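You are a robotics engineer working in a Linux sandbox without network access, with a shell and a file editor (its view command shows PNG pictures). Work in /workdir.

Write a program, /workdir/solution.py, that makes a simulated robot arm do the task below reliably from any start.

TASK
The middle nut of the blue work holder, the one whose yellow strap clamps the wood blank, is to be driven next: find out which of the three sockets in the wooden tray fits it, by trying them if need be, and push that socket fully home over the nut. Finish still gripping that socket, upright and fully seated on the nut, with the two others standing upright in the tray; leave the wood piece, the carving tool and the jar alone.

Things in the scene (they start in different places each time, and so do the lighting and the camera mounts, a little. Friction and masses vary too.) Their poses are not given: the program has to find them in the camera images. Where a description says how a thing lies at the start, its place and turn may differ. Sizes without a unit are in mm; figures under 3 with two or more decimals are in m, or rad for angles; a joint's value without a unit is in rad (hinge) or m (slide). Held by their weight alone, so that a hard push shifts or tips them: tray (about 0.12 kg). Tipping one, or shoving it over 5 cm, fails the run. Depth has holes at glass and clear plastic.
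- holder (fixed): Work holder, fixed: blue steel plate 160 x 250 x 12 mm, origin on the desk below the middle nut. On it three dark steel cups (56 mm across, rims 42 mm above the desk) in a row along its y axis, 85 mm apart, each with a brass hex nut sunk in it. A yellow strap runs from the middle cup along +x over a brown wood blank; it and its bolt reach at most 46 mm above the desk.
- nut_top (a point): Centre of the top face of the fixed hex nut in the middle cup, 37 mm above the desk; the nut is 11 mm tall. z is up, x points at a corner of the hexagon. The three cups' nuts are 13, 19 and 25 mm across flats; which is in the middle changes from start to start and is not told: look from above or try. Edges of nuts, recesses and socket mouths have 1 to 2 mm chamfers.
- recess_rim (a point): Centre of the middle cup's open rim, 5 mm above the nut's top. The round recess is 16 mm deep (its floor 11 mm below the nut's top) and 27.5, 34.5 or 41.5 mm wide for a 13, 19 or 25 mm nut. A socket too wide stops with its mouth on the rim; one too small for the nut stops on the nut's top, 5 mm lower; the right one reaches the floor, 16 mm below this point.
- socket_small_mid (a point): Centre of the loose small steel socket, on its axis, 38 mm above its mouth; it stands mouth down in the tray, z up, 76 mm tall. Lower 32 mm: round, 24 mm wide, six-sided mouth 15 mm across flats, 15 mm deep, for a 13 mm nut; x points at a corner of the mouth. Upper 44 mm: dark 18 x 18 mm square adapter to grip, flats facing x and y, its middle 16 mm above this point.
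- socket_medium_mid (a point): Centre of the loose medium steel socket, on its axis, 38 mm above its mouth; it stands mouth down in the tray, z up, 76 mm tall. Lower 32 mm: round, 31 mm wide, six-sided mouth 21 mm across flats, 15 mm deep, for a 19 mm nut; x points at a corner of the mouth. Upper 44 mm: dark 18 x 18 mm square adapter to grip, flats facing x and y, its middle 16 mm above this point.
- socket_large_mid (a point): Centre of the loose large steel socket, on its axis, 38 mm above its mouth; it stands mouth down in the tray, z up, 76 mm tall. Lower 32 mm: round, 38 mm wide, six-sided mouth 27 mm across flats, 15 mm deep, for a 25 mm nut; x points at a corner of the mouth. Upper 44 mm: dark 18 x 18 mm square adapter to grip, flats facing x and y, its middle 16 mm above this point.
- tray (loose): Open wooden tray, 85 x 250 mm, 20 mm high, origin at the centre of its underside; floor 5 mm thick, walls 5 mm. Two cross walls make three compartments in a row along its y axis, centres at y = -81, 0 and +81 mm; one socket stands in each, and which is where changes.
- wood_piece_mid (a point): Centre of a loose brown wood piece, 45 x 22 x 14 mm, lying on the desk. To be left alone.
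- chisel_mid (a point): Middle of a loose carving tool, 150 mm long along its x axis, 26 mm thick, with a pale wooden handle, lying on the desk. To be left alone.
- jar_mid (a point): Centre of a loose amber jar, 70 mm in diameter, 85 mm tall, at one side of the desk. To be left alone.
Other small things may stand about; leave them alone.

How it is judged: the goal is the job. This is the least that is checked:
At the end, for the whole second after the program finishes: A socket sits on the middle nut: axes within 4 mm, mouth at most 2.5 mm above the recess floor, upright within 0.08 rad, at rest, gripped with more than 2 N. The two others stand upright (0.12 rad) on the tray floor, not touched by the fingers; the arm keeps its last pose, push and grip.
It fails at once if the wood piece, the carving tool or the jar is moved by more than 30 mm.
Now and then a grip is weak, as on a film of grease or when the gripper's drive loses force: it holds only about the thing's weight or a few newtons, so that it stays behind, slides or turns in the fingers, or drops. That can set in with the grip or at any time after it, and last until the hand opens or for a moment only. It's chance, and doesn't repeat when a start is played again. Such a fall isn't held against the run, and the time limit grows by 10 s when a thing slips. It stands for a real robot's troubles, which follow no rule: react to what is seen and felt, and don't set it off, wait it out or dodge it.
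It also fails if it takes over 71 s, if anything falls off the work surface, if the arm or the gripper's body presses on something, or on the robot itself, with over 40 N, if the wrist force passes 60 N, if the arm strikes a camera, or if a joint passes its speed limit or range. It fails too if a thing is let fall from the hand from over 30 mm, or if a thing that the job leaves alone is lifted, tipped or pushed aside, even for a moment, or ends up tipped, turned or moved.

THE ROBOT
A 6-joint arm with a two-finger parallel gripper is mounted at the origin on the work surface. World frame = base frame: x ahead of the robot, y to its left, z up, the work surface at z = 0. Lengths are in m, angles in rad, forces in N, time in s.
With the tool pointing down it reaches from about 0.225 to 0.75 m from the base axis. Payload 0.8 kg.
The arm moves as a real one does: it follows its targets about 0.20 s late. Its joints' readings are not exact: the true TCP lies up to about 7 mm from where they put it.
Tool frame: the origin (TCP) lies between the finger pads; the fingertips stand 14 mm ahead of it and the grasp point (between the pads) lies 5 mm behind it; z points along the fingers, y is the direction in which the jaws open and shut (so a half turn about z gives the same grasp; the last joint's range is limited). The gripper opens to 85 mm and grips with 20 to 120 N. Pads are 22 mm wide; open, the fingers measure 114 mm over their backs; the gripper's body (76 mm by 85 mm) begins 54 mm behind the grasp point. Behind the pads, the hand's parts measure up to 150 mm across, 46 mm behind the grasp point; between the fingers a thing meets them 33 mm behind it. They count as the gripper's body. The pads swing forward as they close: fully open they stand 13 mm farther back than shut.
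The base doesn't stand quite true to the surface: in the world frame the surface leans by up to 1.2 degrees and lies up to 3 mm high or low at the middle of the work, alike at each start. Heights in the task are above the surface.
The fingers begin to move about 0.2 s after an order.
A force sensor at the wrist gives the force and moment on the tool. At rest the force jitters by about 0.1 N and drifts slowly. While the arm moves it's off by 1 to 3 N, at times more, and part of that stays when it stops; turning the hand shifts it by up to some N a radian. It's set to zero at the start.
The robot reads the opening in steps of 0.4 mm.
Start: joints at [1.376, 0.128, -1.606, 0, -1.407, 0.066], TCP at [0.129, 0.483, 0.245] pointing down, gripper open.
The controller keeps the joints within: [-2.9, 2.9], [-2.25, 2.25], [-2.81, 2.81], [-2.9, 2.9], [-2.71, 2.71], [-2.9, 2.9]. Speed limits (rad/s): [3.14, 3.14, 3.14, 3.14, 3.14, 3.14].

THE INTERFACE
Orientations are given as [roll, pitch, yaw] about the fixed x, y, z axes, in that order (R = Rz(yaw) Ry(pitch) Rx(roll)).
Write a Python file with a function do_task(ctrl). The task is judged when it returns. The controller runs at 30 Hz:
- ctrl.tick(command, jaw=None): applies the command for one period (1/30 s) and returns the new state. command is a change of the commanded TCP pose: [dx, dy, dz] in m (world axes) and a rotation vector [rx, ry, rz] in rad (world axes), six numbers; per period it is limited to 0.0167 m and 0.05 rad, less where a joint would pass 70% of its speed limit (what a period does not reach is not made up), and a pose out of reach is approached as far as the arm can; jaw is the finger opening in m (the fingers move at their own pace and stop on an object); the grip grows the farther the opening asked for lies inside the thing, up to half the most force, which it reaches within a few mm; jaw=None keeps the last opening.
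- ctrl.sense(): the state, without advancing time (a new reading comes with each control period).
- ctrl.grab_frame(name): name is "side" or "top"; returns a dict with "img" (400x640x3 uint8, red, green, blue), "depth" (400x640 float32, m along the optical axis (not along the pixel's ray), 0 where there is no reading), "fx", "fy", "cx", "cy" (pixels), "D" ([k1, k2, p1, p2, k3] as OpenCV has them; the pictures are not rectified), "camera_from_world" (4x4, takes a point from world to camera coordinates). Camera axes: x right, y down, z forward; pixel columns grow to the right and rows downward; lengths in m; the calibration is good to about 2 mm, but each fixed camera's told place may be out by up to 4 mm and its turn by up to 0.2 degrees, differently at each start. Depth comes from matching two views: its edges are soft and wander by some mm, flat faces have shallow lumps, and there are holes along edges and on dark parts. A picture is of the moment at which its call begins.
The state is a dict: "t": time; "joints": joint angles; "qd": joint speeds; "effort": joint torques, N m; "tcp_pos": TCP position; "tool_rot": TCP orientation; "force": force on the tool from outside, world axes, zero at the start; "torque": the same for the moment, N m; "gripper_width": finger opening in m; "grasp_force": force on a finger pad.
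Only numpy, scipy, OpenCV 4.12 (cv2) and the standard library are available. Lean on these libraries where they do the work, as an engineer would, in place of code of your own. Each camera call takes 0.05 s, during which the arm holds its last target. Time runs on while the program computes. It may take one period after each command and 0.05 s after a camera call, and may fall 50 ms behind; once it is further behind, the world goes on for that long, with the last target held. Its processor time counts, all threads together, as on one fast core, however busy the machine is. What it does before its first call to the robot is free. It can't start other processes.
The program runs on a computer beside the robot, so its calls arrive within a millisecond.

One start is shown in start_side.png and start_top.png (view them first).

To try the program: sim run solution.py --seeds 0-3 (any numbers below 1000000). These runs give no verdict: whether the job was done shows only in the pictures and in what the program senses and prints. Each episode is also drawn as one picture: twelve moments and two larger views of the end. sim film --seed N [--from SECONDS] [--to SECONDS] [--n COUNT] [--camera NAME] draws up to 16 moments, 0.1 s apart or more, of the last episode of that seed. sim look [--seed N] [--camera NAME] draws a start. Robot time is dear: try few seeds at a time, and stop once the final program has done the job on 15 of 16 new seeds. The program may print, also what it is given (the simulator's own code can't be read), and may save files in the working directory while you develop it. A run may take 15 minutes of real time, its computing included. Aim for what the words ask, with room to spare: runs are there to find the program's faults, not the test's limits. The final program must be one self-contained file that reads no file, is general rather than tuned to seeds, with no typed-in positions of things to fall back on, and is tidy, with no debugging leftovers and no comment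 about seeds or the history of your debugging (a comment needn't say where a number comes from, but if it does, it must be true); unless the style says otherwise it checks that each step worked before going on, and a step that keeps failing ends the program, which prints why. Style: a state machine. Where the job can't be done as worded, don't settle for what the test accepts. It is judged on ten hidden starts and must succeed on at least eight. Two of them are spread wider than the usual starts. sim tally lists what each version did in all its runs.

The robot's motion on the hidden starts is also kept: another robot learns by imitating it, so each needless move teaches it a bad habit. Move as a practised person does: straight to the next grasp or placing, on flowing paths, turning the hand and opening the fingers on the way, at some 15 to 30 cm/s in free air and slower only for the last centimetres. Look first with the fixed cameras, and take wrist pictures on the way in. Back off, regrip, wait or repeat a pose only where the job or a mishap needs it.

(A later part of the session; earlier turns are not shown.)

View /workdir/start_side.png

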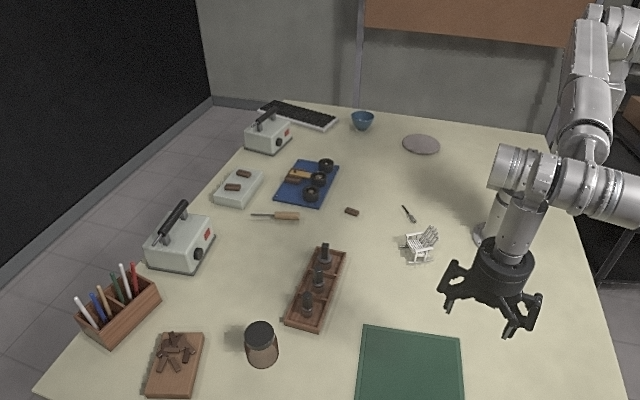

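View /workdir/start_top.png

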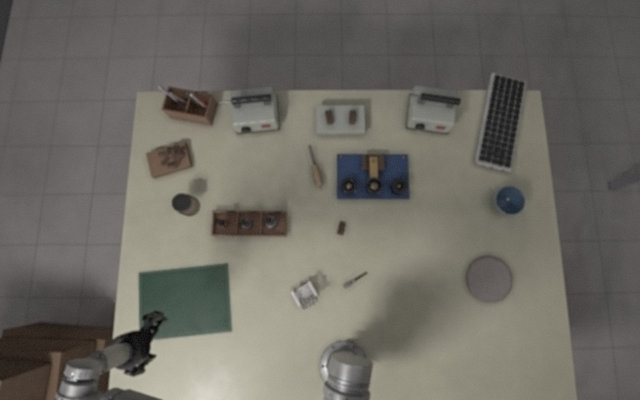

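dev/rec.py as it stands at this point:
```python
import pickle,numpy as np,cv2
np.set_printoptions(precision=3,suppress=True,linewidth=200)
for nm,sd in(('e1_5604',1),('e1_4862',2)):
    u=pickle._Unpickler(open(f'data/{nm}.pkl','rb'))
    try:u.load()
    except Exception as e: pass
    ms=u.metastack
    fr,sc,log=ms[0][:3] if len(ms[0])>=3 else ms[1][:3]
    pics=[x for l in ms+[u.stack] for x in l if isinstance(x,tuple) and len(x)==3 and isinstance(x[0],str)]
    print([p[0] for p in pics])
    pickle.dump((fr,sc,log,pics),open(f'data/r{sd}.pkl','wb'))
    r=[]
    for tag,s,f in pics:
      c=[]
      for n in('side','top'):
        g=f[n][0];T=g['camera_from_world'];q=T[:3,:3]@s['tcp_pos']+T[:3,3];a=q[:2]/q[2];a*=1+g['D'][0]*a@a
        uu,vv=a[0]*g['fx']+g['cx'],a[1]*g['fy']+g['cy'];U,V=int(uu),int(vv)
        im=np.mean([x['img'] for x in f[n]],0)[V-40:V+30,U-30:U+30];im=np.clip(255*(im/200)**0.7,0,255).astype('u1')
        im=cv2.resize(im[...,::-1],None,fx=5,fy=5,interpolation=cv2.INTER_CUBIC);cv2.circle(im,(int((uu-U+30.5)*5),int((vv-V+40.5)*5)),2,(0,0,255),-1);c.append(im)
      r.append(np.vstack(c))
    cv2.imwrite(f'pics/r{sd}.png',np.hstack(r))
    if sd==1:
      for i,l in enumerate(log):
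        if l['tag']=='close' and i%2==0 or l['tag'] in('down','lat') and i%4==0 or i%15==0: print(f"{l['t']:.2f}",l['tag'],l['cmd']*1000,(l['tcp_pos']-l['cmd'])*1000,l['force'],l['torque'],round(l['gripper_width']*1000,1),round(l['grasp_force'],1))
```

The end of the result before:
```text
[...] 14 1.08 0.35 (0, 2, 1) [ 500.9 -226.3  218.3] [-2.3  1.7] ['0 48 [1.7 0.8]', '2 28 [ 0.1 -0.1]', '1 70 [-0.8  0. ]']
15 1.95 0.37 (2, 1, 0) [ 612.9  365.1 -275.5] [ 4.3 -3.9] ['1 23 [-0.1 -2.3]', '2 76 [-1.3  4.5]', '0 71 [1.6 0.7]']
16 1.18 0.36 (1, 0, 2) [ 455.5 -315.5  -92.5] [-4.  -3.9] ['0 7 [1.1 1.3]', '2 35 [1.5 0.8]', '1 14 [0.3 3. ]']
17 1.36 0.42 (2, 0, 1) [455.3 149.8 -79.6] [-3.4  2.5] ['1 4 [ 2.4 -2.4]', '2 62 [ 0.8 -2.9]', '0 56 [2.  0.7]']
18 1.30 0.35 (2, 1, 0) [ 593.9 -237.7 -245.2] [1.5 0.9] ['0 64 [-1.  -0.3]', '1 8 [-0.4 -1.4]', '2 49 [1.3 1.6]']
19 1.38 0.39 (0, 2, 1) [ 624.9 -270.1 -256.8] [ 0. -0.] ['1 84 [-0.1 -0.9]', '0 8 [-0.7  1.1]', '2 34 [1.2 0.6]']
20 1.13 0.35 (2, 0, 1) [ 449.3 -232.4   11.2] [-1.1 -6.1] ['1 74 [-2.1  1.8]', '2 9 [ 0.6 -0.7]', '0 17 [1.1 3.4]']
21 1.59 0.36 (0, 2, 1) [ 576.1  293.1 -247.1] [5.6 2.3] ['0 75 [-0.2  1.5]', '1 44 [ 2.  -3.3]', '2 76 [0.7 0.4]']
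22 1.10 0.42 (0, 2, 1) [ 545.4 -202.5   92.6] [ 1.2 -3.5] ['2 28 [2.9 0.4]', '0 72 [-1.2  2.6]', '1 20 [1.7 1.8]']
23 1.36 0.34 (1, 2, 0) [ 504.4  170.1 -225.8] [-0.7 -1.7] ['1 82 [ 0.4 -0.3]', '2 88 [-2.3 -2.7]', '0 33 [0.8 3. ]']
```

```bash
cd /workdir; cat > dev/wrap.py <<'E'


import pickle, builtins
_do=do_task
class Proxy:
    def __init__(s,c): s.c=c;s.log=[];s.pics=[];s.job=None;s.ev=[]
    def sense(s): return s.c.sense()
    def tick(s,cmd,jaw=None):
        st=s.c.tick(cmd,jaw);j=s.job;d=dict(st,cmd=j.arm.target.copy(),jaw=jaw,tag=TAG[0])
        if getattr(j,'held',None) is not None: d['mouth']=j.eye.tcp()+j.held.mouth
        s.log.append(d);return st
    def grab_frame(s,n):
        f=s.c.grab_frame(n)
        if len(s.pics)<30: s.pics.append((n,s.log[-1] if s.log else None,f))
        return f
TAG=['']
def print(*a):
    t=' '.join(map(str,a));builtins.print(t)
    if ' s  ' in t: TAG[0]=t.split()[2]
_sight=HandEye.sight
def sight(self,*a,**k):
    t=self.arm.state['t'];z=self.arm.position.copy();r=_sight(self,*a,**k)
    builtins.print(f"      sight {t:.2f}-{self.arm.state['t']:.2f} togo {(self.arm.goal[:3]-z)*1000} err {self.error*1000} roll {self.roll*1000:.0f} rng {np.array(self.ranges[-1:])*1000}",None if r is None else r*1000);return r
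HandEye.sight=sight
_init=Job.__init__
def init(self,c): _init(self,c);c.job=self
Job.__init__=init
def do_task(ctrl):
    np.set_printoptions(precision=1,suppress=True,linewidth=200)
    p=Proxy(ctrl)
    try: _do(p)
    finally:
        j=p.job;s=ctrl.sense();k='%05d'%(abs(p.pics[0][2]['camera_from_world'][0,3])*1e7%1e5)
        if getattr(j,'held',None) is not None: builtins.print('END t %.1f'%s['t'],'w %.1f'%(s['gripper_width']*1000),'gf %.0f'%s['grasp_force'],'F',s['force'],'mouth-cup',(j.eye.tcp()+j.held.mouth-np.r_[j.scene.holder[:2],FLOOR_HEIGHT])*1000,'held',j.held.mouth*1000)
        end=[ctrl.grab_frame('side') for i in range(2)]
        pickle.dump(dict(log=p.log,pics=p.pics,end=end,holder=j.scene.holder,dw=j.scene.side.desk_from_world),open(f'/workdir/data/run{k}.pkl','wb'));builtins.print('saved',k)
E
cat > dev/go.sh <<'E'
#!/bin/bash
cd /workdir; cat solution.py $2 dev/wrap.py > dev/w.py; sim run dev/w.py --seeds $1 > /tmp/out.txt; cat /tmp/out.txt | grep -v drawn
python3 - <<'P'
import re,os
for m in re.finditer(r'seed (\d+): (?:(?!seed \d+:).)*?saved (\d+)',open('/tmp/out.txt').read(),re.S): os.rename(f'/workdir/data/run{m[2]}.pkl',f'/workdir/data/s{m[1]}.pkl')
P
E
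chmod +x dev/go.sh; cat > dev/pl.py <<'E'
import pickle,sys,numpy as np
np.set_printoptions(precision=1,suppress=True,linewidth=200)
d=pickle.load(open(f'data/s{sys.argv[1]}.pkl','rb'));tags=sys.argv[2].split(',');n=int(sys.argv[3])
for i,l in enumerate(d['log']):
    if l['tag'] in tags and i%n==0:
        m=(l['mouth']-np.r_[d['holder'][:2],0])*1000 if 'mouth' in l else l['tcp_pos']*1000
        print(f"{l['t']:.2f}",l['tag'],m,'lead',(l['cmd'][:3]-l['tcp_pos'])*1000,'yaw %.0f'%np.degrees(l['tool_rot'][2]),'F',l['force'],'T',(l['torque']*100),'w %.1f gf %.0f'%(l['gripper_width']*1000,l['grasp_force']))
E
dev/go.sh 0-3
```

```text
seed 0: stopped at 81.00 s: out of time (81.0 s, 1.15 s of it while the program computed)
  peaks (forces smoothed over 0.04 s; joint_speed as a share of its limit): {'wrist_N': 5.85, 'joint_speed': 0.31}
  printed:
      0.0 s  look
             the middle nut takes the large socket
      0.0 s  reach
          sight 4.22-4.53 togo [ 108.5 -150.5 -107.9] err [ 3.7 -8.2 -4.5] roll 5 rng [9.9] None
          sight 4.53-4.72 togo [ 59.5 -78.9 -92.1] err [ 3.2 -7.4 -4. ] roll 5 rng [7.9] None
          sight 4.72-4.87 togo [ 33.6 -43.5 -86. ] err [ 3.  -6.7 -3.7] roll 5 rng [6.7] None
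          sight 4.87-5.05 togo [ 17.7 -21.9 -82.8] err [ 2.8 -6.9 -3. ] roll 6 rng [7.3] None
          sight 5.05-5.23 togo [  6.5  -7.3 -81.2] err [ 2.6 -6.7 -2.8] roll 6 rng [6.3] None
          sight 5.23-5.42 togo [  2.2  -2.7 -75.2] err [ 2.4 -6.7 -2.5] roll 3 rng [6.8] None
          sight 5.42-5.57 togo [  0.2  -1.  -63.5] err [ 2.4 -6.7 -2.5] roll 3 rng [7.2] None
          sight 5.57-5.75 togo [  0.2  -0.7 -50.9] err [ 2.4 -6.9 -2.7] roll 3 rng [9.6] None
      6.2 s  grip
      6.7 s  carry
          sight 8.32-8.57 togo [-61.5 189.7 -48.5] err [ 2.5 -5.2 -2. ] roll 1 rng [5.9] [0.6 0.2 5.2]
          sight 8.57-8.82 togo [-42.8 129.  -55. ] err [ 3.4 -5.2 -2.5] roll 3 rng [6.7] [ 2.3  0.7 -3.9]
          sight 8.82-9.07 togo [-28.6  74.5 -50.8] err [ 3.8 -5.3 -2.9] roll 4 rng [7.5] [-1.3 -0.4  7. ]
          sight 9.07-9.32 togo [-10.2  25.7 -54.1] err [ 4.1 -5.  -3.1] roll 6 rng [6.4] [2.8 0.8 0.8]
          sight 9.32-9.53 togo [ -4.5   1.5 -53.2] err [ 4. -5. -3.] roll 6 rng [5.9] [-2.2 -0.6 -7.5]
          sight 9.53-9.78 togo [ -1.1  -0.  -30.7] err [ 4.2 -4.6 -3.2] roll 8 rng [5.7] [-1.8 -0.5  3.3]
          sight 9.78-10.03 togo [  2.3   0.4 -16. ] err [ 4.2 -4.3 -3.2] roll 7 rng [4.5] [0.2 0.1 3.6]
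          sight 10.03-10.25 togo [ 1.8 -0.4 -9.6] err [ 4.2 -4.1 -3.1] roll 7 rng [4.6] [0.1 0.  3.8]
          sight 10.25-10.50 togo [ 0.9 -1.  -9.1] err [ 4.4 -3.9 -3. ] roll 10 rng [4.2] [-0.3 -0.1  4.1]
          sight 10.50-10.78 togo [ -0.3  -1.2 -10.3] err [ 4.4 -3.8 -2.9] roll 10 rng [4.1] [-0.7 -0.2  3.3]
          sight 10.78-11.07 togo [ 0.6 -0.5 -8.7] err [ 4.3 -3.7 -2.8] roll 8 rng [4.] [-0.8 -0.2  4.9]
          sight 11.07-11.28 togo [ 1.5 -0.  -9.1] err [ 4.3 -3.6 -2.7] roll 8 rng [4.] [0.1 0.  3.5]
          sight 11.28-11.53 togo [ 1.  -0.2 -9.9] err [ 4.3 -3.5 -2.7] roll 8 rng [4.1] [-0.4 -0.1  2.9]
          sight 11.53-11.78 togo [ 0.7 -0.3 -9. ] err [ 4.3 -3.3 -2.7] roll 9 rng [3.7] [-0.2 -0.   3.4]
          sight 11.78-12.07 togo [ 0.6 -0.4 -7.8] err [ 4.5 -3.3 -2.7] roll 11 rng [5.3] [-0.2 -0.1  3.4]
          sight 12.07-12.32 togo [ 0.1 -0.4 -7.7] err [ 4.5 -3.3 -2.6] roll 10 rng [4.2] [-0.  -0.   3.5]
          sight 12.32-12.53 togo [ 0.1 -0.2 -7.9] err [ 4.4 -3.3 -2.6] roll 10 rng [4.] [1.  0.3 3.9]
          sight 12.53-12.75 togo [-1.  -0.5 -9.3] err [ 4.4 -3.2 -2.5] roll 10 rng [3.2] [-0.3 -0.1  0.6]
          sight 12.75-12.97 togo [-0.7 -0.5 -6.9] err [ 4.4 -3.2 -2.5] roll 10 rng [4.9] [-0.1 -0.   0.5]
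          sight 12.97-13.22 togo [-0.2 -0.3 -3.8] err [ 4.7 -3.1 -2.6] roll 13 rng [4.6] [0.  0.  2.4]
          sight 13.22-13.43 togo [-0.3 -0.3 -3.7] err [ 4.7 -3.1 -2.6] roll 13 rng [5.2] [-0.2 -0.1 -1.3]
          sight 13.43-13.68 togo [-0.3 -0.3 -1.7] err [ 4.8 -3.  -2.7] roll 14 rng [4.5] [-0.2 -0.1  0.4]
          sight 13.68-13.90 togo [ 0.  -0.3 -0.5] err [ 4.8 -2.9 -2.6] roll 14 rng [4.] [ 0.7  0.2 -0.7]
          sight 13.90-14.12 togo [-0.6 -0.5  0.5] err [ 4.8 -2.9 -2.6] roll 14 rng [4.8] [ 0.5  0.2 -0.4]
          sight 14.12-14.33 togo [-1.1 -0.7  0.9] err [ 4.8 -2.9 -2.6] roll 14 rng [4.7] [ 0.2  0.1 -0.3]
          sight 14.33-14.55 togo [-1.3 -0.7  1. ] err [ 4.8 -2.9 -2.6] roll 14 rng [3.4] [-1.  -0.3  0.5]
          sight 14.55-14.80 togo [ 0.2 -0.1 -0.4] err [ 4.7 -2.9 -2.5] roll 12 rng [3.7] [-0.8 -0.2  1.9]
          sight 14.80-15.05 togo [ 1.4  0.3 -2.7] err [ 4.5 -2.8 -2.7] roll 10 rng [4.1] [ 0.8  0.2 -0.5]
          sight 15.05-15.30 togo [ 0.9  0.  -2. ] err [ 4.6 -2.8 -2.6] roll 10 rng [4.9] [-0.3 -0.1  0.3]
          sight 15.30-15.55 togo [ 0.3 -0.3 -0.8] err [ 4.7 -2.9 -2.5] roll 13 rng [2.9] [ 1.   0.3 -1.6]
          sight 15.55-15.77 togo [-1.  -0.7  0.9] err [ 4.7 -2.9 -2.5] roll 13 rng [4.] [0.1 0.  0.3]
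          sight 15.77-15.98 togo [-1.2 -0.8  0.6] err [ 4.7 -2.9 -2.5] roll 13 rng [4.7] [ 0.1  0.  -0.5]
          sight 15.98-16.17 togo [-1.3 -0.9  0.6] err [ 4.7 -2.9 -2.5] roll 13 rng [5.3] [-0.5 -0.1  0.7]
          sight 16.17-16.42 togo [-0.2 -0.3 -0.6] err [ 4.8 -2.8 -2.5] roll 13 rng [5.6] [-1.  -0.3  0.1]
          sight 16.42-16.63 togo [ 1.2  0.1 -0.8] err [ 4.8 -2.8 -2.5] roll 13 rng [4.8] [0.  0.  0.1]
          sight 16.63-16.85 togo [ 1.2  0.2 -0.9] err [ 4.7 -2.8 -2.5] roll 13 rng [3.6] [ 0.3  0.1 -0.6]
          sight 16.85-17.10 togo [ 0.5 -0.2 -0.1] err [ 4.6 -2.8 -2.6] roll 12 rng [4.9] [-0.2 -0.1 -0. ]
          sight 17.10-17.32 togo [ 0.2 -0.5  0.1] err [ 4.6 -2.8 -2.6] roll 12 rng [5.1] [-0.3 -0.1  1.1]
          sight 17.32-17.53 togo [ 0.5 -0.3 -0.9] err [ 4.6 -2.8 -2.6] roll 12 rng [4.7] [ 0.6  0.2 -0. ]
          sight 17.53-17.82 togo [ 0.  -0.5 -0.9] err [ 4.8 -2.8 -2.5] roll 15 rng [4.] [0.1 0.  0. ]
          sight 17.82-18.03 togo [-0.8 -0.5 -1.3] err [ 4.8 -2.8 -2.5] roll 15 rng [5.] [ 0.1  0.  -0. ]
          sight 18.03-18.28 togo [-1.3 -0.7 -1.2] err [ 4.8 -2.8 -2.6] roll 14 rng [4.9] [-0.1 -0.   0.2]
          sight 18.28-18.53 togo [-0.4 -0.4 -0.6] err [ 4.8 -2.7 -2.6] roll 14 rng [4.2] [-0.8 -0.3 -1.1]
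          sight 18.53-18.78 togo [0.9 0.1 0.8] err [ 4.8 -2.7 -2.6] roll 13 rng [4.1] [ 1.4  0.4 -0. ]
          sight 18.78-19.03 togo [-0.5 -0.3  0.9] err [ 4.7 -2.7 -2.6] roll 13 rng [4.] [0.3 0.1 0. ]
          sight 19.03-19.28 togo [-1.1 -0.6  0.5] err [ 4.9 -2.7 -2.6] roll 16 rng [4.8] [-0.9 -0.3  0.2]
          sight 19.28-19.53 togo [-0.6 -0.5 -1.1] err [ 4.9 -2.7 -2.5] roll 16 rng [3.8] [ 0.3  0.1 -0. ]
          sight 19.53-19.88 togo [-0.  -0.1 -0.9] err [ 4.8 -2.8 -2.5] roll 13 rng [5.4] [-0.9 -0.3  1.2]
          sight 19.88-20.13 togo [ 1.   0.3 -1.9] err [ 4.8 -2.8 -2.5] roll 13 rng [4.1] [ 0.4  0.1 -1.3]
          sight 20.13-20.42 togo [ 0.7  0.2 -0.3] err [ 4.7 -2.8 -2.5] roll 12 rng [5.2] [-0.5 -0.2  0.4]
          sight 20.42-20.67 togo [ 0.5 -0.2  0.1] err [ 4.8 -2.8 -2.5] roll 15 rng [4.9] [ 1.5  0.4 -0.9]
          sight 20.67-20.88 togo [-1.2 -0.7  0.9] err [ 4.8 -2.8 -2.5] roll 15 rng [5.1] [-0. -0.  0.]
          sight 20.88-21.10 togo [-1.4 -0.8  0.5] err [ 4.8 -2.8 -2.5] roll 15 rng [4.9] [-0.7 -0.2 -0.1]
          sight 21.10-21.35 togo [-1.  -0.7 -0.5] err [ 4.8 -2.8 -2.5] roll 14 rng [4.5] [-0.  -0.   0.8]
          sight 21.35-21.60 togo [ 0.4 -0.2 -1.4] err [ 4.8 -2.8 -2.5] roll 14 rng [5.3] [-0.7 -0.2  1.1]
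          sight 21.60-21.82 togo [ 1.2  0.1 -2.4] err [ 4.8 -2.8 -2.5] roll 14 rng [4.] [0.4 0.1 0.3]
          sight 21.82-22.10 togo [ 0.8 -0.  -2.2] err [ 4.7 -2.9 -2.4] roll 12 rng [3.3] [-0.5 -0.2 -1. ]
          sight 22.10-22.32 togo [ 0.7 -0.3 -0.1] err [ 4.7 -2.9 -2.4] roll 12 rng [4.4] [ 2.1  0.6 -1. ]
          sight 22.32-22.57 togo [-1.7 -1.1  1.3] err [ 4.6 -2.8 -2.4] roll 13 rng [3.2] [-0.2 -0.1  0.1]
          sight 22.57-22.78 togo [-1.6 -1.1  1. ] err [ 4.6 -2.8 -2.4] roll 13 rng [4.8] [-0.1 -0.  -0.1]
          sight 22.78-23.03 togo [-1.2 -0.9 -0.1] err [ 4.7 -2.7 -2.5] roll 13 rng [4.1] [-0.5 -0.1  0.8]
          sight 23.03-23.28 togo [ 0.2 -0.3 -1.1] err [ 4.6 -2.7 -2.6] roll 12 rng [4.7] [-0.8 -0.2 -0.3]
          sight 23.28-23.53 togo [ 1.2 -0.  -0.7] err [ 4.5 -2.7 -2.6] roll 11 rng [4.5] [-0.2 -0.1 -0.1]
          sight 23.53-23.78 togo [ 1.5  0.1 -0.4] err [ 4.5 -2.8 -2.5] roll 10 rng [4.7] [0.4 0.1 0.7]
          sight 23.78-24.03 togo [ 0.3 -0.4 -0.9] err [ 4.6 -2.8 -2.5] roll 12 rng [3.9] [-0.3 -0.1 -1.1]
          sight 24.03-24.28 togo [-0.2 -0.3 -0. ] err [ 4.6 -2.8 -2.5] roll 12 rng [4.7] [0.2 0.1 0.5]
          sight 24.28-24.50 togo [-0.3 -0.3 -0.3] err [ 4.6 -2.8 -2.5] roll 12 rng [4.3] [0.  0.  0.6]
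          sight 24.50-24.75 togo [-0.3 -0.3 -1. ] err [ 4.6 -2.7 -2.5] roll 12 rng [4.9] [ 0.1  0.  -0. ]
          sight 24.75-25.00 togo [-0.4 -0.4 -0.9] err [ 4.5 -2.8 -2.5] roll 12 rng [5.3] [-0. -0.  0.]
          sight 25.00-25.22 togo [-0.2 -0.3 -0.7] err [ 4.5 -2.8 -2.5] roll 12 rng [4.4] [-0.  -0.   0.1]
          sight 25.22-25.47 togo [-0.1 -0.2 -0.6] err [ 4.8 -2.7 -2.5] roll 15 rng [5.3] [ 0.5  0.2 -1. ]
          sight 25.47-25.68 togo [-0.9 -0.4  0.5] err [ 4.8 -2.7 -2.5] roll 15 rng [4.5] [-0.2 -0.1 -0.5]
          sight 25.68-25.90 togo [-0.7 -0.4  1. ] err [ 4.8 -2.7 -2.5] roll 15 rng [3.4] [0.1 0.  0.6]
          sight 25.90-26.12 togo [-0.6 -0.3  0.2] err [ 4.8 -2.7 -2.5] roll 15 rng [4.1] [-0.5 -0.1 -0.1]
          sight 26.12-26.33 togo [ 0.  -0.1 -0.5] err [ 4.8 -2.7 -2.5] roll 15 rng [3.3] [-0.5 -0.2  1.2]
          sight 26.33-26.58 togo [ 0.7  0.  -1.8] err [ 4.7 -2.8 -2.4] roll 13 rng [4.4] [0.1 0.  0.3]
          sight 26.58-26.80 togo [ 0.7  0.  -2.2] err [ 4.7 -2.8 -2.4] roll 13 rng [4.3] [0.  0.  0.1]
          sight 26.80-27.02 togo [ 0.8  0.1 -1.2] err [ 4.7 -2.8 -2.4] roll 13 rng [4.6] [-0.  -0.  -1.2]
          sight 27.02-27.27 togo [ 0.3 -0.3  0.5] err [ 4.7 -2.8 -2.4] roll 13 rng [4.7] [ 1.5  0.4 -0.5]
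          sight 27.27-27.52 togo [-1.5 -0.8  1.3] err [ 4.7 -2.7 -2.5] roll 13 rng [5.8] [-0.2 -0.1  0.4]
          sight 27.52-27.77 togo [-1.4 -0.9  0.7] err [ 4.8 -2.6 -2.5] roll 14 rng [3.2] [-0.3 -0.1 -0.3]
          sight 27.77-28.05 togo [-0.9 -0.7 -0.5] err [ 4.7 -2.7 -2.5] roll 13 rng [4.2] [0.2 0.1 1.1]
          sight 28.05-28.37 togo [-0.2 -0.3 -1.3] err [ 4.7 -2.7 -2.4] roll 12 rng [5.] [-1.3 -0.4 -0.3]
          sight 28.37-28.58 togo [ 1.2  0.2 -1.1] err [ 4.7 -2.8 -2.4] roll 12 rng [5.] [ 0.3  0.1 -0.2]
          sight 28.58-28.83 togo [ 0.8  0.1 -0.8] err [ 4.7 -2.8 -2.4] roll 12 rng [4.1] [-0.4 -0.1  0.1]
          sight 28.83-29.08 togo [1.3 0.3 0.1] err [ 4.8 -2.7 -2.5] roll 14 rng [4.3] [ 0.4  0.1 -0.3]
          sight 29.08-29.30 togo [-0.3 -0.5 -0. ] err [ 4.8 -2.7 -2.4] roll 14 rng [4.3] [0.2 0.1 0.6]
          sight 29.30-29.55 togo [-0.6 -0.6 -0.7] err [ 4.9 -2.7 -2.4] roll 16 rng [3.6] [0.1 0.  0. ]
          sight 29.55-29.80 togo [-0.8 -0.7 -0.7] err [ 4.9 -2.8 -2.4] roll 15 rng [4.6] [ 0.4  0.1 -0.3]
          sight 29.80-30.02 togo [-0.8 -0.5 -0.3] err [ 4.9 -2.8 -2.3] roll 15 rng [3.9] [ 0.2  0.1 -0.9]
          sight 30.02-30.33 togo [-0.7 -0.4  0.6] err [ 4.8 -2.7 -2.4] roll 13 rng [3.1] [-1.2 -0.3  0.2]
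          sight 30.33-30.58 togo [0.7 0.  0.2] err [ 4.8 -2.7 -2.4] roll 13 rng [4.2] [-0.5 -0.1  1.2]
          sight 30.58-30.80 togo [ 1.2  0.2 -1.7] err [ 4.8 -2.7 -2.4] roll 13 rng [4.] [0.5 0.1 0.6]
          sight 30.80-31.08 togo [ 0.8  0.1 -2.4] err [ 4.7 -2.7 -2.4] roll 12 rng [4.3] [-0.1 -0.  -0.4]
          sight 31.08-31.33 togo [ 0.4 -0.3 -0.9] err [ 4.8 -2.6 -2.5] roll 14 rng [5.2] [ 1.2  0.4 -1.4]
          sight 31.33-31.55 togo [-1.4 -1.   1.1] err [ 4.8 -2.6 -2.5] roll 14 rng [5.] [-0.3 -0.1  0.2]
          sight 31.55-31.80 togo [-1.1 -0.9  0.9] err [ 4.7 -2.7 -2.5] roll 13 rng [3.9] [ 0.1  0.  -0.5]
          sight 31.80-32.02 togo [-0.6 -0.6  0.8] err [ 4.7 -2.7 -2.5] roll 13 rng [4.4] [-0.9 -0.3  0.9]
          sight 32.02-32.23 togo [ 0.7 -0.1 -0.8] err [ 4.7 -2.7 -2.5] roll 13 rng [3.4] [-0.3 -0.1  1.1]
          sight 32.23-32.48 togo [ 1.1  0.  -2.1] err [ 4.6 -2.7 -2.4] roll 12 rng [5.] [0.4 0.1 0.3]
          sight 32.48-32.67 togo [ 0.7 -0.1 -2.4] err [ 4.6 -2.7 -2.4] roll 12 rng [3.6] [-0.2 -0.1 -0.5]
          sight 32.67-32.92 togo [ 0.4 -0.1 -1. ] err [ 4.6 -2.6 -2.5] roll 13 rng [4.5] [ 0.6  0.2 -1.3]
          sight 32.92-33.17 togo [-0.6 -0.5  1.1] err [ 4.5 -2.6 -2.5] roll 12 rng [3.1] [ 0.6  0.2 -0.5]
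          sight 33.17-33.42 togo [-1.1 -0.7  1.6] err [ 4.5 -2.7 -2.4] roll 12 rng [4.7] [ 0.2  0.1 -0.3]
          sight 33.42-33.63 togo [-1.3 -0.7  1. ] err [ 4.5 -2.7 -2.4] roll 12 rng [3.9] [-0.7 -0.2  1.9]
          sight 33.63-33.85 togo [-0.3 -0.3 -2.1] err [ 4.5 -2.7 -2.4] roll 12 rng [3.9] [0.  0.  0.4]
          sight 33.85-34.10 togo [ 0.2 -0.  -2.6] err [ 4.5 -2.7 -2.4] roll 12 rng [3.5] [-0.2 -0.1 -0.3]
          sight 34.10-34.32 togo [ 0.5  0.1 -1.9] err [ 4.5 -2.7 -2.4] roll 12 rng [4.4] [-0.5 -0.2  0.6]
          sight 34.32-34.53 togo [ 0.9  0.2 -1. ] err [ 4.5 -2.7 -2.4] roll 12 rng [4.1] [ 1.9  0.5 -1.8]
          sight 34.53-34.78 togo [-0.9 -0.4  1.2] err [ 4.6 -2.6 -2.5] roll 12 rng [4.8] [0.  0.  0.2]
          sight 34.78-35.03 togo [-1.5 -0.7  1. ] err [ 4.4 -2.7 -2.4] roll 11 rng [3.7] [-0.  -0.   0.2]
          sight 35.03-35.28 togo [-1.2 -0.7 -0.2] err [ 4.7 -2.7 -2.4] roll 13 rng [4.6] [-1.1 -0.3 -0.7]
          sight 35.28-35.53 togo [ 0.7 -0.1  0. ] err [ 4.5 -2.6 -2.5] roll 11 rng [5.6] [-0.2 -0.1  0.8]
          sight 35.53-35.75 togo [ 1.2 -0.  -0.6] err [ 4.5 -2.6 -2.5] roll 11 rng [3.9] [0.1 0.  0.2]
          sight 35.75-35.97 togo [ 1.1 -0.1 -1.1] err [ 4.5 -2.6 -2.5] roll 11 rng [4.4] [-0.7 -0.2  0.8]
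          sight 35.97-36.22 togo [ 1.  -0.3 -1.8] err [ 4.6 -2.7 -2.4] roll 13 rng [4.7] [ 0.2  0.  -0.3]
          sight 36.22-36.47 togo [ 0.8 -0.3 -1. ] err [ 4.6 -2.7 -2.4] roll 13 rng [4.] [ 0.1  0.  -1.2]
          sight 36.47-36.72 togo [ 0.  -0.4  0.7] err [ 4.6 -2.6 -2.5] roll 13 rng [4.] [0.7 0.2 0. ]
          sight 36.72-36.97 togo [-0.9 -0.7  0.9] err [ 4.6 -2.7 -2.4] roll 12 rng [4.3] [-0.  -0.  -0.5]
          sight 36.97-37.22 togo [-0.8 -0.6  1. ] err [ 4.5 -2.7 -2.4] roll 11 rng [4.8] [0.2 0.  1.4]
          sight 37.22-37.47 togo [-1.  -0.7 -1.8] err [ 4.6 -2.7 -2.4] roll 12 rng [3.6] [-0.3 -0.1  0.4]
          sight 37.47-37.72 togo [-0.1 -0.2 -2.1] err [ 4.6 -2.7 -2.4] roll 13 rng [5.6] [ 0.3  0.1 -0.3]
          sight 37.72-37.97 togo [-0.3 -0.1 -1.5] err [ 4.7 -2.6 -2.4] roll 13 rng [4.5] [-0.2 -0.   0.4]
          sight 37.97-38.18 togo [-0.3 -0.2 -0.8] err [ 4.7 -2.6 -2.4] roll 13 rng [4.9] [-0.2 -0.  -1.6]
          sight 38.18-38.40 togo [-0.1 -0.1  1. ] err [ 4.7 -2.6 -2.4] roll 13 rng [5.9] [ 1.   0.3 -0.2]
          sight 38.40-38.65 togo [-1.  -0.4  1.3] err [ 4.7 -2.6 -2.5] roll 14 rng [5.] [0.1 0.  0.2]
          sight 38.65-38.87 togo [-1.  -0.5  1. ] err [ 4.7 -2.6 -2.5] roll 14 rng [3.4] [-1.7 -0.5  0.4]
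          sight 38.87-39.12 togo [ 0.8 -0.2 -0.8] err [ 4.7 -2.7 -2.4] roll 12 rng [3.9] [0.4 0.1 1.4]
          sight 39.12-39.33 togo [ 1.1  0.1 -2.3] err [ 4.7 -2.7 -2.4] roll 12 rng [5.6] [ 0.2  0.1 -0.1]
          sight 39.33-39.58 togo [ 0.6 -0.1 -2. ] err [ 4.8 -2.6 -2.4] roll 13 rng [4.2] [-0.3 -0.1 -0.3]
          sight 39.58-39.83 togo [ 0.4 -0.3 -0.6] err [ 4.9 -2.6 -2.4] roll 17 rng [3.8] [ 1.4  0.4 -1.3]
          sight 39.83-40.05 togo [-1.5 -1.   0.8] err [ 4.9 -2.6 -2.4] roll 17 rng [4.9] [-0.4 -0.1  0.3]
          sight 40.05-40.30 togo [-1.1 -0.8  0.6] err [ 4.9 -2.6 -2.4] roll 17 rng [4.4] [-0.  -0.  -0.3]
< truncated lines 150-1119 >
...       sight 40.92-41.11 togo [-1.5 -0.5  0.6] err [ 3.2 -3.7  5.9] roll 15 rng [1.4] [-0.2 -0.1  0.9]
          sight 41.11-41.29 togo [-1.  -0.5 -0.2] err [ 3.2 -3.6  5.9] roll 15 rng [-0.9] [ 0.2  0.  -0.5]
          sight 41.29-41.51 togo [-0.8 -0.6 -0.3] err [ 3.  -3.6  5.8] roll 14 rng [2.1] [0. 0. 0.]
          sight 41.51-41.73 togo [-0.3 -0.7 -0.3] err [ 3.  -3.6  5.7] roll 13 rng [0.1] [ 0.3  0.1 -0.5]
          sight 41.73-41.94 togo [-0.3 -0.8  0.3] err [ 3.  -3.6  5.7] roll 12 rng [1.4] [ 0.2  0.1 -0.4]
          sight 41.94-42.12 togo [-0.4 -0.6  0.7] err [ 3.  -3.6  5.7] roll 12 rng [0.9] [ 0.2  0.  -0.4]
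          sight 42.12-42.31 togo [-0.4 -0.6  0.9] err [ 3.  -3.6  5.7] roll 12 rng [-0.] [-1.7 -0.5  0.6]
          sight 42.31-42.52 togo [ 1.4 -0.  -0.2] err [ 3.1 -3.6  5.8] roll 13 rng [2.4] [-0.2 -0.1  1.5]
          sight 42.52-42.74 togo [ 1.6  0.1 -2.3] err [ 3.3 -3.6  5.8] roll 15 rng [1.4] [-0.2 -0.   0.1]
          sight 42.74-42.96 togo [ 1.2  0.3 -2.8] err [ 3.3 -3.6  5.8] roll 15 rng [-0.5] [ 0.   0.  -0.2]
          sight 42.96-43.14 togo [ 0.7  0.3 -1.4] err [ 3.3 -3.6  5.8] roll 15 rng [1.7] [ 0.7  0.2 -0.7]
          sight 43.14-43.39 togo [-0.5 -0.3  0.2] err [ 3.2 -3.6  5.8] roll 13 rng [2.7] [1.1 0.3 0.3]
          sight 43.39-43.58 togo [-1.7 -0.8  0. ] err [ 3.2 -3.6  5.8] roll 13 rng [1.5] [-0.4 -0.1 -0.3]
          sight 43.58-43.76 togo [-1.2 -0.6  0.3] err [ 3.2 -3.6  5.8] roll 13 rng [-0.9] [-0.2 -0.1 -0.1]
          sight 43.76-43.98 togo [-0.9 -0.6 -0.3] err [ 3.2 -3.6  5.8] roll 13 rng [0.] [0.7 0.2 0.7]
          sight 43.98-44.19 togo [-0.8 -1.  -0.9] err [ 3.  -3.6  5.7] roll 13 rng [3.2] [-0.1 -0.  -0.3]
          sight 44.19-44.48 togo [-0.4 -0.7 -0.5] err [ 3.  -3.6  5.6] roll 12 rng [1.] [ 0.1  0.  -1.1]
          sight 44.48-44.73 togo [-0.2 -0.5  0.7] err [ 3.1 -3.6  5.7] roll 13 rng [1.1] [-1.5 -0.4  0.2]
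          sight 44.73-44.91 togo [1.3 0.  0.5] err [ 3.1 -3.6  5.7] roll 13 rng [1.8] [-0.3 -0.1  0.5]
          sight 44.91-45.12 togo [ 1.4  0.1 -0.5] err [ 3.1 -3.6  5.7] roll 13 rng [2.] [-0.  -0.   0.7]
          sight 45.12-45.34 togo [ 1.5  0.1 -1.7] err [ 3.1 -3.6  5.8] roll 13 rng [0.9] [0.4 0.1 0.2]
          sight 45.34-45.59 togo [-0.   0.3 -2. ] err [ 3.  -3.7  5.8] roll 13 rng [0.3] [ 0.7  0.2 -1. ]
          sight 45.59-45.77 togo [-0.5 -0.3 -0. ] err [ 3.  -3.7  5.8] roll 13 rng [1.9] [1.  0.3 0.7]
          sight 45.77-45.96 togo [-1.9 -0.6 -0.6] err [ 3.  -3.7  5.8] roll 13 rng [1.1] [-0.1 -0.   0.9]
          sight 45.96-46.14 togo [-1.8 -0.6 -1.5] err [ 3.  -3.7  5.8] roll 13 rng [-0.8] [0.1 0.  0.2]
          sight 46.14-46.36 togo [-1.  -0.8 -1.4] err [ 3.  -3.7  5.8] roll 13 rng [0.7] [ 0.1  0.  -0.5]
          sight 46.36-46.58 togo [-0.6 -1.  -0.7] err [ 3.  -3.6  5.7] roll 12 rng [2.2] [-0.1 -0.  -1.9]
          sight 46.58-46.79 togo [-0.3 -0.6  1.7] err [ 3.  -3.6  5.7] roll 12 rng [1.] [-0.2 -0.1 -0.1]
          sight 46.79-47.01 togo [ 0.1 -0.3  1.9] err [ 3.2 -3.6  5.8] roll 14 rng [1.4] [-1.3 -0.3  1.1]
          sight 47.01-47.23 togo [ 1.4  0.  -0.1] err [ 3.3 -3.6  5.7] roll 15 rng [0.3] [-0.5 -0.1  0.5]
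          sight 47.23-47.48 togo [ 1.9  0.1 -1.3] err [ 3.4 -3.6  5.9] roll 17 rng [0.7] [ 0.   0.  -0.3]
          sight 47.48-47.69 togo [ 0.7  0.4 -1.8] err [ 3.2 -3.7  5.9] roll 13 rng [1.1] [ 0.2  0.1 -0.9]
          sight 47.69-47.88 togo [0.5 0.3 0.2] err [ 3.2 -3.7  5.9] roll 13 rng [2.] [0.1 0.  0. ]
          sight 47.88-48.09 togo [-0.  -0.1  0.4] err [ 2.9 -3.7  5.8] roll 11 rng [1.5] [ 1.1  0.3 -0.1]
          sight 48.09-48.27 togo [-1.  -0.5  0.5] err [ 2.9 -3.7  5.8] roll 11 rng [1.9] [0.5 0.1 1.6]
          sight 48.27-48.46 togo [-1.6 -0.7 -1.1] err [ 2.9 -3.7  5.8] roll 11 rng [1.8] [0.1 0.  0.5]
          sight 48.46-48.67 togo [-1.6 -0.7 -2.2] err [ 2.9 -3.7  5.8] roll 10 rng [0.9] [-0.2 -0.  -1.1]
          sight 48.67-48.89 togo [-0.8 -0.8 -1.3] err [ 3.  -3.7  5.8] roll 13 rng [-0.9] [-0.  -0.  -1.1]
          sight 48.89-49.08 togo [-0.2 -0.8  1. ] err [ 3.1 -3.7  5.8] roll 13 rng [1.9] [-0.8 -0.2  0.3]
          sight 49.08-49.29 togo [ 0.6 -0.3  0.9] err [ 3.2 -3.6  5.8] roll 15 rng [1.4] [-1.2 -0.3  0.3]
          sight 49.29-49.54 togo [1.7 0.1 0.3] err [ 3.4 -3.6  5.8] roll 17 rng [1.9] [-0.  -0.   0.6]
          sight 49.54-49.73 togo [ 1.3  0.1 -1.3] err [ 3.4 -3.6  5.8] roll 17 rng [-0.1] [-0.1 -0.  -0.5]
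          sight 49.73-49.94 togo [ 0.4  0.4 -1.4] err [ 3.2 -3.6  5.8] roll 14 rng [1.4] [1.3 0.3 0.4]
          sight 49.94-50.16 togo [-0.9 -0.1 -0.9] err [ 3.1 -3.6  5.7] roll 12 rng [1.5] [ 0.2  0.  -0.5]
          sight 50.16-50.38 togo [-1.  -0.6 -0.1] err [ 3.  -3.6  5.6] roll 12 rng [-0.4] [0.5 0.1 0.7]
          sight 50.38-50.62 togo [-1.5 -0.7 -0.7] err [ 3.  -3.6  5.7] roll 12 rng [1.3] [0.3 0.1 1.3]
          sight 50.62-50.88 togo [-1.1 -0.9 -1.9] err [ 2.9 -3.7  5.7] roll 11 rng [2.3] [-0.  -0.  -1.6]
          sight 50.88-51.12 togo [-0.7 -0.8 -0.2] err [ 3.  -3.6  5.7] roll 11 rng [0.7] [ 0.1  0.  -0.9]
          sight 51.12-51.38 togo [-0.3 -0.4  1.5] err [ 3.1 -3.6  5.7] roll 13 rng [1.9] [-0.9 -0.2  0.8]
          sight 51.38-51.62 togo [ 0.4 -0.1  0.3] err [ 3.3 -3.6  5.8] roll 16 rng [1.9] [-1.4 -0.4  0.5]
          sight 51.62-51.84 togo [ 2.2  0.2 -1.1] err [ 3.2 -3.6  5.7] roll 13 rng [0.2] [0.6 0.1 0.5]
          sight 51.84-52.06 togo [ 1.   0.2 -2.2] err [ 3.2 -3.6  5.7] roll 13 rng [1.2] [-0.5 -0.1 -0.4]
          sight 52.06-52.24 togo [ 0.9  0.4 -1.2] err [ 3.2 -3.6  5.7] roll 13 rng [-0.7] [ 0.2  0.1 -1.4]
          sight 52.24-52.42 togo [ 0.4 -0.   0.9] err [ 3.2 -3.6  5.7] roll 13 rng [2.1] [1.  0.3 0.2]
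          sight 52.42-52.64 togo [-0.8 -0.5  1. ] err [ 3.2 -3.6  5.7] roll 13 rng [-0.5] [0.5 0.1 0.1]
          sight 52.64-52.83 togo [-1.8 -0.7  0.5] err [ 3.2 -3.6  5.7] roll 13 rng [0.3] [-0.1 -0.   0.1]
          sight 52.83-53.01 togo [-1.4 -0.7  0. ] err [ 3.2 -3.6  5.7] roll 13 rng [1.5] [-0.3 -0.1  0.5]
          sight 53.01-53.23 togo [-0.8 -0.7 -1.3] err [ 3.2 -3.6  5.7] roll 13 rng [0.9] [ 0.1  0.  -0.9]
          sight 53.23-53.41 togo [-0.1 -0.8 -0.2] err [ 3.2 -3.6  5.7] roll 13 rng [2.1] [-0.2 -0.  -0.6]
          sight 53.41-53.62 togo [ 0.2 -0.5  0.4] err [ 3.2 -3.6  5.7] roll 13 rng [2.2] [-1.1 -0.3  0.1]
          sight 53.62-53.81 togo [ 1.3 -0.1  0.4] err [ 3.2 -3.6  5.7] roll 13 rng [1.6] [-0.2 -0.1  0.3]
          sight 53.81-53.99 togo [ 1.5 -0.   0. ] err [ 3.2 -3.6  5.7] roll 13 rng [3.4] [0.1 0.  1. ]
          sight 53.99-54.21 togo [ 1.1  0.  -1.6] err [ 3.1 -3.7  5.8] roll 13 rng [1.2] [ 1.1  0.3 -0.2]
          sight 54.21-54.39 togo [-0.7  0.  -1.7] err [ 3.1 -3.7  5.8] roll 13 rng [1.8] [0.3 0.1 0.5]
          sight 54.39-54.64 togo [-1.  -0.2 -1.4] err [ 3.  -3.7  5.9] roll 11 rng [0.7] [ 0.7  0.2 -0.9]
          sight 54.64-54.86 togo [-2.  -0.5 -0.4] err [ 3.1 -3.7  5.8] roll 12 rng [0.] [-0.7 -0.2 -0.1]
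          sight 54.86-55.08 togo [-0.3 -0.6  0.8] err [ 3.1 -3.7  5.9] roll 13 rng [0.6] [ 0.3  0.1 -0.9]
          sight 55.08-55.26 togo [-0.3 -0.7  1.1] err [ 3.1 -3.7  5.9] roll 13 rng [1.5] [0. 0. 0.]
          sight 55.26-55.51 togo [-0.3 -0.7  0.7] err [ 3.1 -3.7  5.8] roll 13 rng [0.9] [0.4 0.1 0.5]
          sight 55.51-55.69 togo [-0.3 -0.8  0.1] err [ 3.1 -3.7  5.8] roll 13 rng [1.8] [-1.7 -0.5  0.1]
          sight 55.69-55.91 togo [ 1.6 -0.2 -0.4] err [ 3.1 -3.6  5.7] roll 14 rng [0.6] [0. 0. 0.]
          sight 55.91-56.09 togo [ 1.5 -0.1 -0.5] err [ 3.1 -3.6  5.7] roll 14 rng [1.2] [-0.2 -0.   1.7]
          sight 56.09-56.31 togo [ 1.   0.1 -2.8] err [ 3.  -3.8  5.9] roll 13 rng [1.1] [ 1.3  0.4 -0.6]
          sight 56.31-56.52 togo [-0.9  0.1 -2.1] err [ 3.  -3.8  5.9] roll 13 rng [2.2] [-0.  -0.   0.4]
          sight 56.52-56.77 togo [-0.8 -0.2 -1.4] err [ 2.9 -3.8  5.9] roll 10 rng [1.8] [ 0.8  0.2 -0.1]
          sight 56.77-56.96 togo [-1.7 -0.5 -0.6] err [ 2.9 -3.8  5.9] roll 10 rng [1.1] [-0.1 -0.   0.2]
          sight 56.96-57.14 togo [-0.8 -0.7 -0.1] err [ 2.9 -3.8  5.8] roll 10 rng [1.4] [-0.4 -0.1 -1.5]
          sight 57.14-57.36 togo [-0.3 -0.6  1.2] err [ 3.  -3.7  5.7] roll 11 rng [3.1] [ 0.1  0.  -0.6]
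          sight 57.36-57.58 togo [-0.2 -0.8  1.7] err [ 3.  -3.6  5.7] roll 11 rng [0.7] [-0.4 -0.1 -0.3]
          sight 57.58-57.79 togo [ 0.1 -0.7  1.7] err [ 3.  -3.6  5.7] roll 11 rng [-0.3] [-0.9 -0.2  1. ]
          sight 57.79-58.01 togo [ 1.4 -0.2 -0.2] err [ 3.1 -3.7  5.8] roll 12 rng [2.1] [-0.4 -0.1  1.2]
          sight 58.01-58.23 togo [ 1.4  0.1 -2.4] err [ 3.1 -3.8  5.9] roll 11 rng [1.4] [-0.1 -0.  -0. ]
          sight 58.23-58.44 togo [ 0.8  0.4 -3.1] err [ 3.  -3.8  5.9] roll 13 rng [1.8] [ 0.1  0.  -0.5]
          sight 58.44-58.62 togo [ 0.6  0.4 -1. ] err [ 3.  -3.8  5.9] roll 13 rng [2.6] [ 0.9  0.2 -0.1]
          sight 58.62-58.84 togo [-0.7 -0.1 -0.1] err [ 2.9 -3.8  5.8] roll 13 rng [2.1] [0.9 0.2 0.7]
          sight 58.84-59.06 togo [-1.7 -0.7 -0.7] err [ 2.9 -3.8  5.8] roll 13 rng [0.1] [0.1 0.  1. ]
          sight 59.06-59.24 togo [-1.8 -0.7 -1.7] err [ 2.9 -3.8  5.8] roll 13 rng [2.1] [ 0.   0.  -0.1]
          sight 59.24-59.49 togo [-1.3 -0.9 -1.8] err [ 3.  -3.8  5.8] roll 12 rng [1.3] [ 0.   0.  -0.1]
          sight 59.49-59.74 togo [-0.5 -0.8 -0.9] err [ 3.  -3.8  5.8] roll 12 rng [1.1] [-0.4 -0.1 -1.5]
          sight 59.74-59.92 togo [ 0.1 -0.3  1. ] err [ 3.  -3.8  5.8] roll 12 rng [1.] [-0.1 -0.  -0.1]
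          sight 59.92-60.14 togo [ 0.3 -0.2  1.1] err [ 3.2 -3.7  5.8] roll 15 rng [1.4] [-0.4 -0.1 -0.6]
          sight 60.14-60.33 togo [ 0.6 -0.1  1.6] err [ 3.2 -3.7  5.8] roll 15 rng [1.5] [-1.1 -0.3  2. ]
          sight 60.33-60.54 togo [ 1.9  0.1 -1. ] err [ 3.4 -3.6  5.8] roll 17 rng [0.8] [-0.2 -0.1 -0.3]
          sight 60.54-60.76 togo [ 1.4  0.2 -1.5] err [ 3.4 -3.7  5.9] roll 17 rng [0.8] [-0.2 -0.1 -0.4]
          sight 60.76-60.98 togo [ 0.8  0.5 -1.5] err [ 3.2 -3.7  5.9] roll 16 rng [-2.] [ 1.2  0.3 -0.7]
          sight 60.98-61.19 togo [-0.5 -0.3  0.5] err [ 3.1 -3.7  5.8] roll 14 rng [0.5] [ 0.8  0.2 -0.3]
          sight 61.19-61.38 togo [-1.7 -0.7  0.7] err [ 3.1 -3.7  5.8] roll 14 rng [0.5] [0. 0. 0.]
          sight 61.38-61.56 togo [-1.7 -0.7  0.7] err [ 3.1 -3.7  5.8] roll 14 rng [0.9] [0. 0. 0.]
          sight 61.56-61.77 togo [-1.6 -0.7 -0.2] err [ 3.  -3.7  5.7] roll 12 rng [3.3] [-0.1 -0.   1.5]
          sight 61.77-61.99 togo [-0.4 -0.9 -1.8] err [ 3.  -3.7  5.7] roll 12 rng [1.9] [ 0.3  0.1 -1.7]
          sight 61.99-62.21 togo [-0.4 -0.6 -0.2] err [ 3.1 -3.7  5.8] roll 12 rng [0.1] [-0.2 -0.1 -0.3]
          sight 62.21-62.39 togo [-0.  -0.4  0.2] err [ 3.1 -3.7  5.8] roll 12 rng [0.6] [-1.3 -0.3  0.3]
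          sight 62.39-62.58 togo [ 1.2  0.  -0. ] err [ 3.1 -3.7  5.8] roll 12 rng [0.5] [-0.3 -0.1  0.8]
          sight 62.58-62.79 togo [ 1.6  0.1 -0.8] err [ 3.1 -3.7  5.8] roll 12 rng [1.4] [0.1 0.  0.4]
          sight 62.79-63.04 togo [ 1.7  0.1 -1.4] err [ 3.1 -3.7  5.9] roll 12 rng [-0.5] [-0.1 -0.  -0.1]
          sight 63.04-63.29 togo [ 0.5  0.3 -1.2] err [ 2.9 -3.8  5.8] roll 10 rng [2.1] [ 1.1  0.3 -0.2]
          sight 63.29-63.51 togo [-0.6 -0.5 -0.3] err [ 2.9 -3.8  5.8] roll 10 rng [1.2] [ 0.8  0.2 -0. ]
          sight 63.51-63.73 togo [-1.6 -0.8 -0.2] err [ 3.  -3.7  5.8] roll 11 rng [1.3] [-0.4 -0.1  0.2]
          sight 63.73-63.91 togo [-1.4 -0.7 -0.3] err [ 3.  -3.7  5.8] roll 11 rng [1.4] [-0.2 -0.  -0. ]
          sight 63.91-64.12 togo [-0.6 -0.8 -0.4] err [ 3.  -3.7  5.8] roll 11 rng [1.4] [ 0.8  0.2 -0.5]
          sight 64.12-64.31 togo [-0.8 -0.9  0. ] err [ 3.  -3.7  5.8] roll 11 rng [2.3] [ 0.1  0.  -0.4]
          sight 64.31-64.49 togo [-0.9 -0.7  0.4] err [ 3.  -3.7  5.8] roll 11 rng [-0.2] [-0.4 -0.1 -0.6]
          sight 64.49-64.67 togo [-0.5 -0.4  1. ] err [ 3.  -3.7  5.8] roll 11 rng [1.] [0. 0. 0.]
          sight 64.67-64.89 togo [-0.2 -0.3  0.6] err [ 3.2 -3.7  5.8] roll 14 rng [1.6] [-1.5 -0.4 -0.2]
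          sight 64.89-65.11 togo [1.4 0.1 0.3] err [ 3.3 -3.7  5.9] roll 16 rng [0.4] [-0.3 -0.1  1.3]
          sight 65.11-65.36 togo [ 1.9  0.1 -1.2] err [ 3.3 -3.7  5.9] roll 15 rng [1.2] [0.1 0.  1. ]
          sight 65.36-65.58 togo [ 0.7  0.4 -3.4] err [ 3.1 -3.8  6. ] roll 13 rng [0.9] [ 1.1  0.3 -1.2]
          sight 65.58-65.76 togo [-0.5 -0.1 -1.1] err [ 3.1 -3.8  6. ] roll 13 rng [2.2] [ 0.5  0.1 -0.8]
          sight 65.76-65.97 togo [-1.5 -0.6  0.6] err [ 2.9 -3.7  5.7] roll 11 rng [1.8] [0.  0.  0.9]
          sight 65.97-66.16 togo [-1.6 -0.6  0.1] err [ 2.9 -3.7  5.7] roll 11 rng [2.1] [-0.1 -0.  -0.2]
          sight 66.16-66.38 togo [-0.7 -0.8  0.2] err [ 3.  -3.8  5.8] roll 12 rng [0.2] [ 0.3  0.1 -0.5]
          sight 66.38-66.59 togo [-0.7 -0.9 -0.1] err [ 3.  -3.7  5.7] roll 13 rng [2.6] [-0.1 -0.  -0.6]
          sight 66.59-66.78 togo [-0.5 -0.7  0.6] err [ 3.  -3.7  5.7] roll 13 rng [1.] [ 0.2  0.  -0.2]
          sight 66.78-66.96 togo [-0.5 -0.5  0.8] err [ 3.  -3.7  5.7] roll 13 rng [0.1] [-0.9 -0.2  1.1]
          sight 66.96-67.17 togo [ 0.7 -0.2 -0.7] err [ 3.2 -3.7  5.9] roll 15 rng [1.3] [-1.1 -0.3  1.4]
          sight 67.17-67.39 togo [ 1.7  0.1 -2.7] err [ 3.3 -3.7  5.8] roll 17 rng [2.5] [-0.  -0.  -0.2]
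          sight 67.39-67.61 togo [ 1.6  0.1 -2.4] err [ 3.4 -3.7  5.9] roll 17 rng [1.5] [-0.3 -0.1  0.2]
          sight 67.61-67.83 togo [ 1.2  0.3 -1.4] err [ 3.2 -3.7  5.7] roll 15 rng [2.8] [ 0.4  0.1 -1.1]
          sight 67.83-68.01 togo [ 0.2 -0.   0.5] err [ 3.2 -3.7  5.7] roll 15 rng [0.8] [ 0.4  0.1 -0.6]
          sight 68.01-68.22 togo [-0.5 -0.4  1.2] err [ 3.3 -3.7  5.8] roll 15 rng [0.5] [0.7 0.2 0.6]
          sight 68.22-68.44 togo [-1.4 -0.6  0.5] err [ 3.2 -3.7  5.8] roll 16 rng [1.3] [-0.3 -0.1 -0.3]
          sight 68.44-68.66 togo [-0.8 -0.6  0.4] err [ 3.1 -3.7  5.8] roll 13 rng [1.9] [0.8 0.2 1. ]
          sight 68.66-68.84 togo [-1.7 -0.7 -1.8] err [ 3.1 -3.7  5.8] roll 13 rng [3.1] [-0.1 -0.  -0.9]
          sight 68.84-69.06 togo [-0.9 -0.9 -0.5] err [ 3.1 -3.7  5.7] roll 14 rng [1.4] [ 0.2  0.1 -0. ]
          sight 69.06-69.28 togo [-0.5 -0.7 -0. ] err [ 3.2 -3.7  5.7] roll 14 rng [1.2] [-0.  -0.  -0.6]
          sight 69.28-69.49 togo [-0.3 -0.5  0.7] err [ 3.2 -3.7  5.7] roll 14 rng [1.5] [-1.6 -0.4  0.1]
          sight 69.49-69.67 togo [1.2 0.1 0.2] err [ 3.2 -3.7  5.7] roll 14 rng [2.2] [-0.2 -0.1  0.6]
          sight 69.67-69.89 togo [ 1.3  0.2 -0.7] err [ 3.3 -3.7  5.8] roll 15 rng [1.8] [-0.1 -0.   0.3]
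          sight 69.89-70.11 togo [ 1.8  0.2 -1.3] err [ 3.3 -3.7  5.8] roll 17 rng [1.7] [-0.1 -0.   1.1]
          sight 70.11-70.33 togo [ 0.6  0.5 -2.6] err [ 3.1 -3.8  5.8] roll 15 rng [0.4] [ 0.6  0.2 -1.3]
          sight 70.33-70.51 togo [ 0.  -0.1 -0.6] err [ 3.1 -3.8  5.8] roll 15 rng [0.4] [0.9 0.2 1.1]
          sight 70.51-70.76 togo [-1.1 -0.5 -1.1] err [ 3.1 -3.7  5.8] roll 13 rng [0.7] [ 0.1  0.  -0.7]
4 run
```

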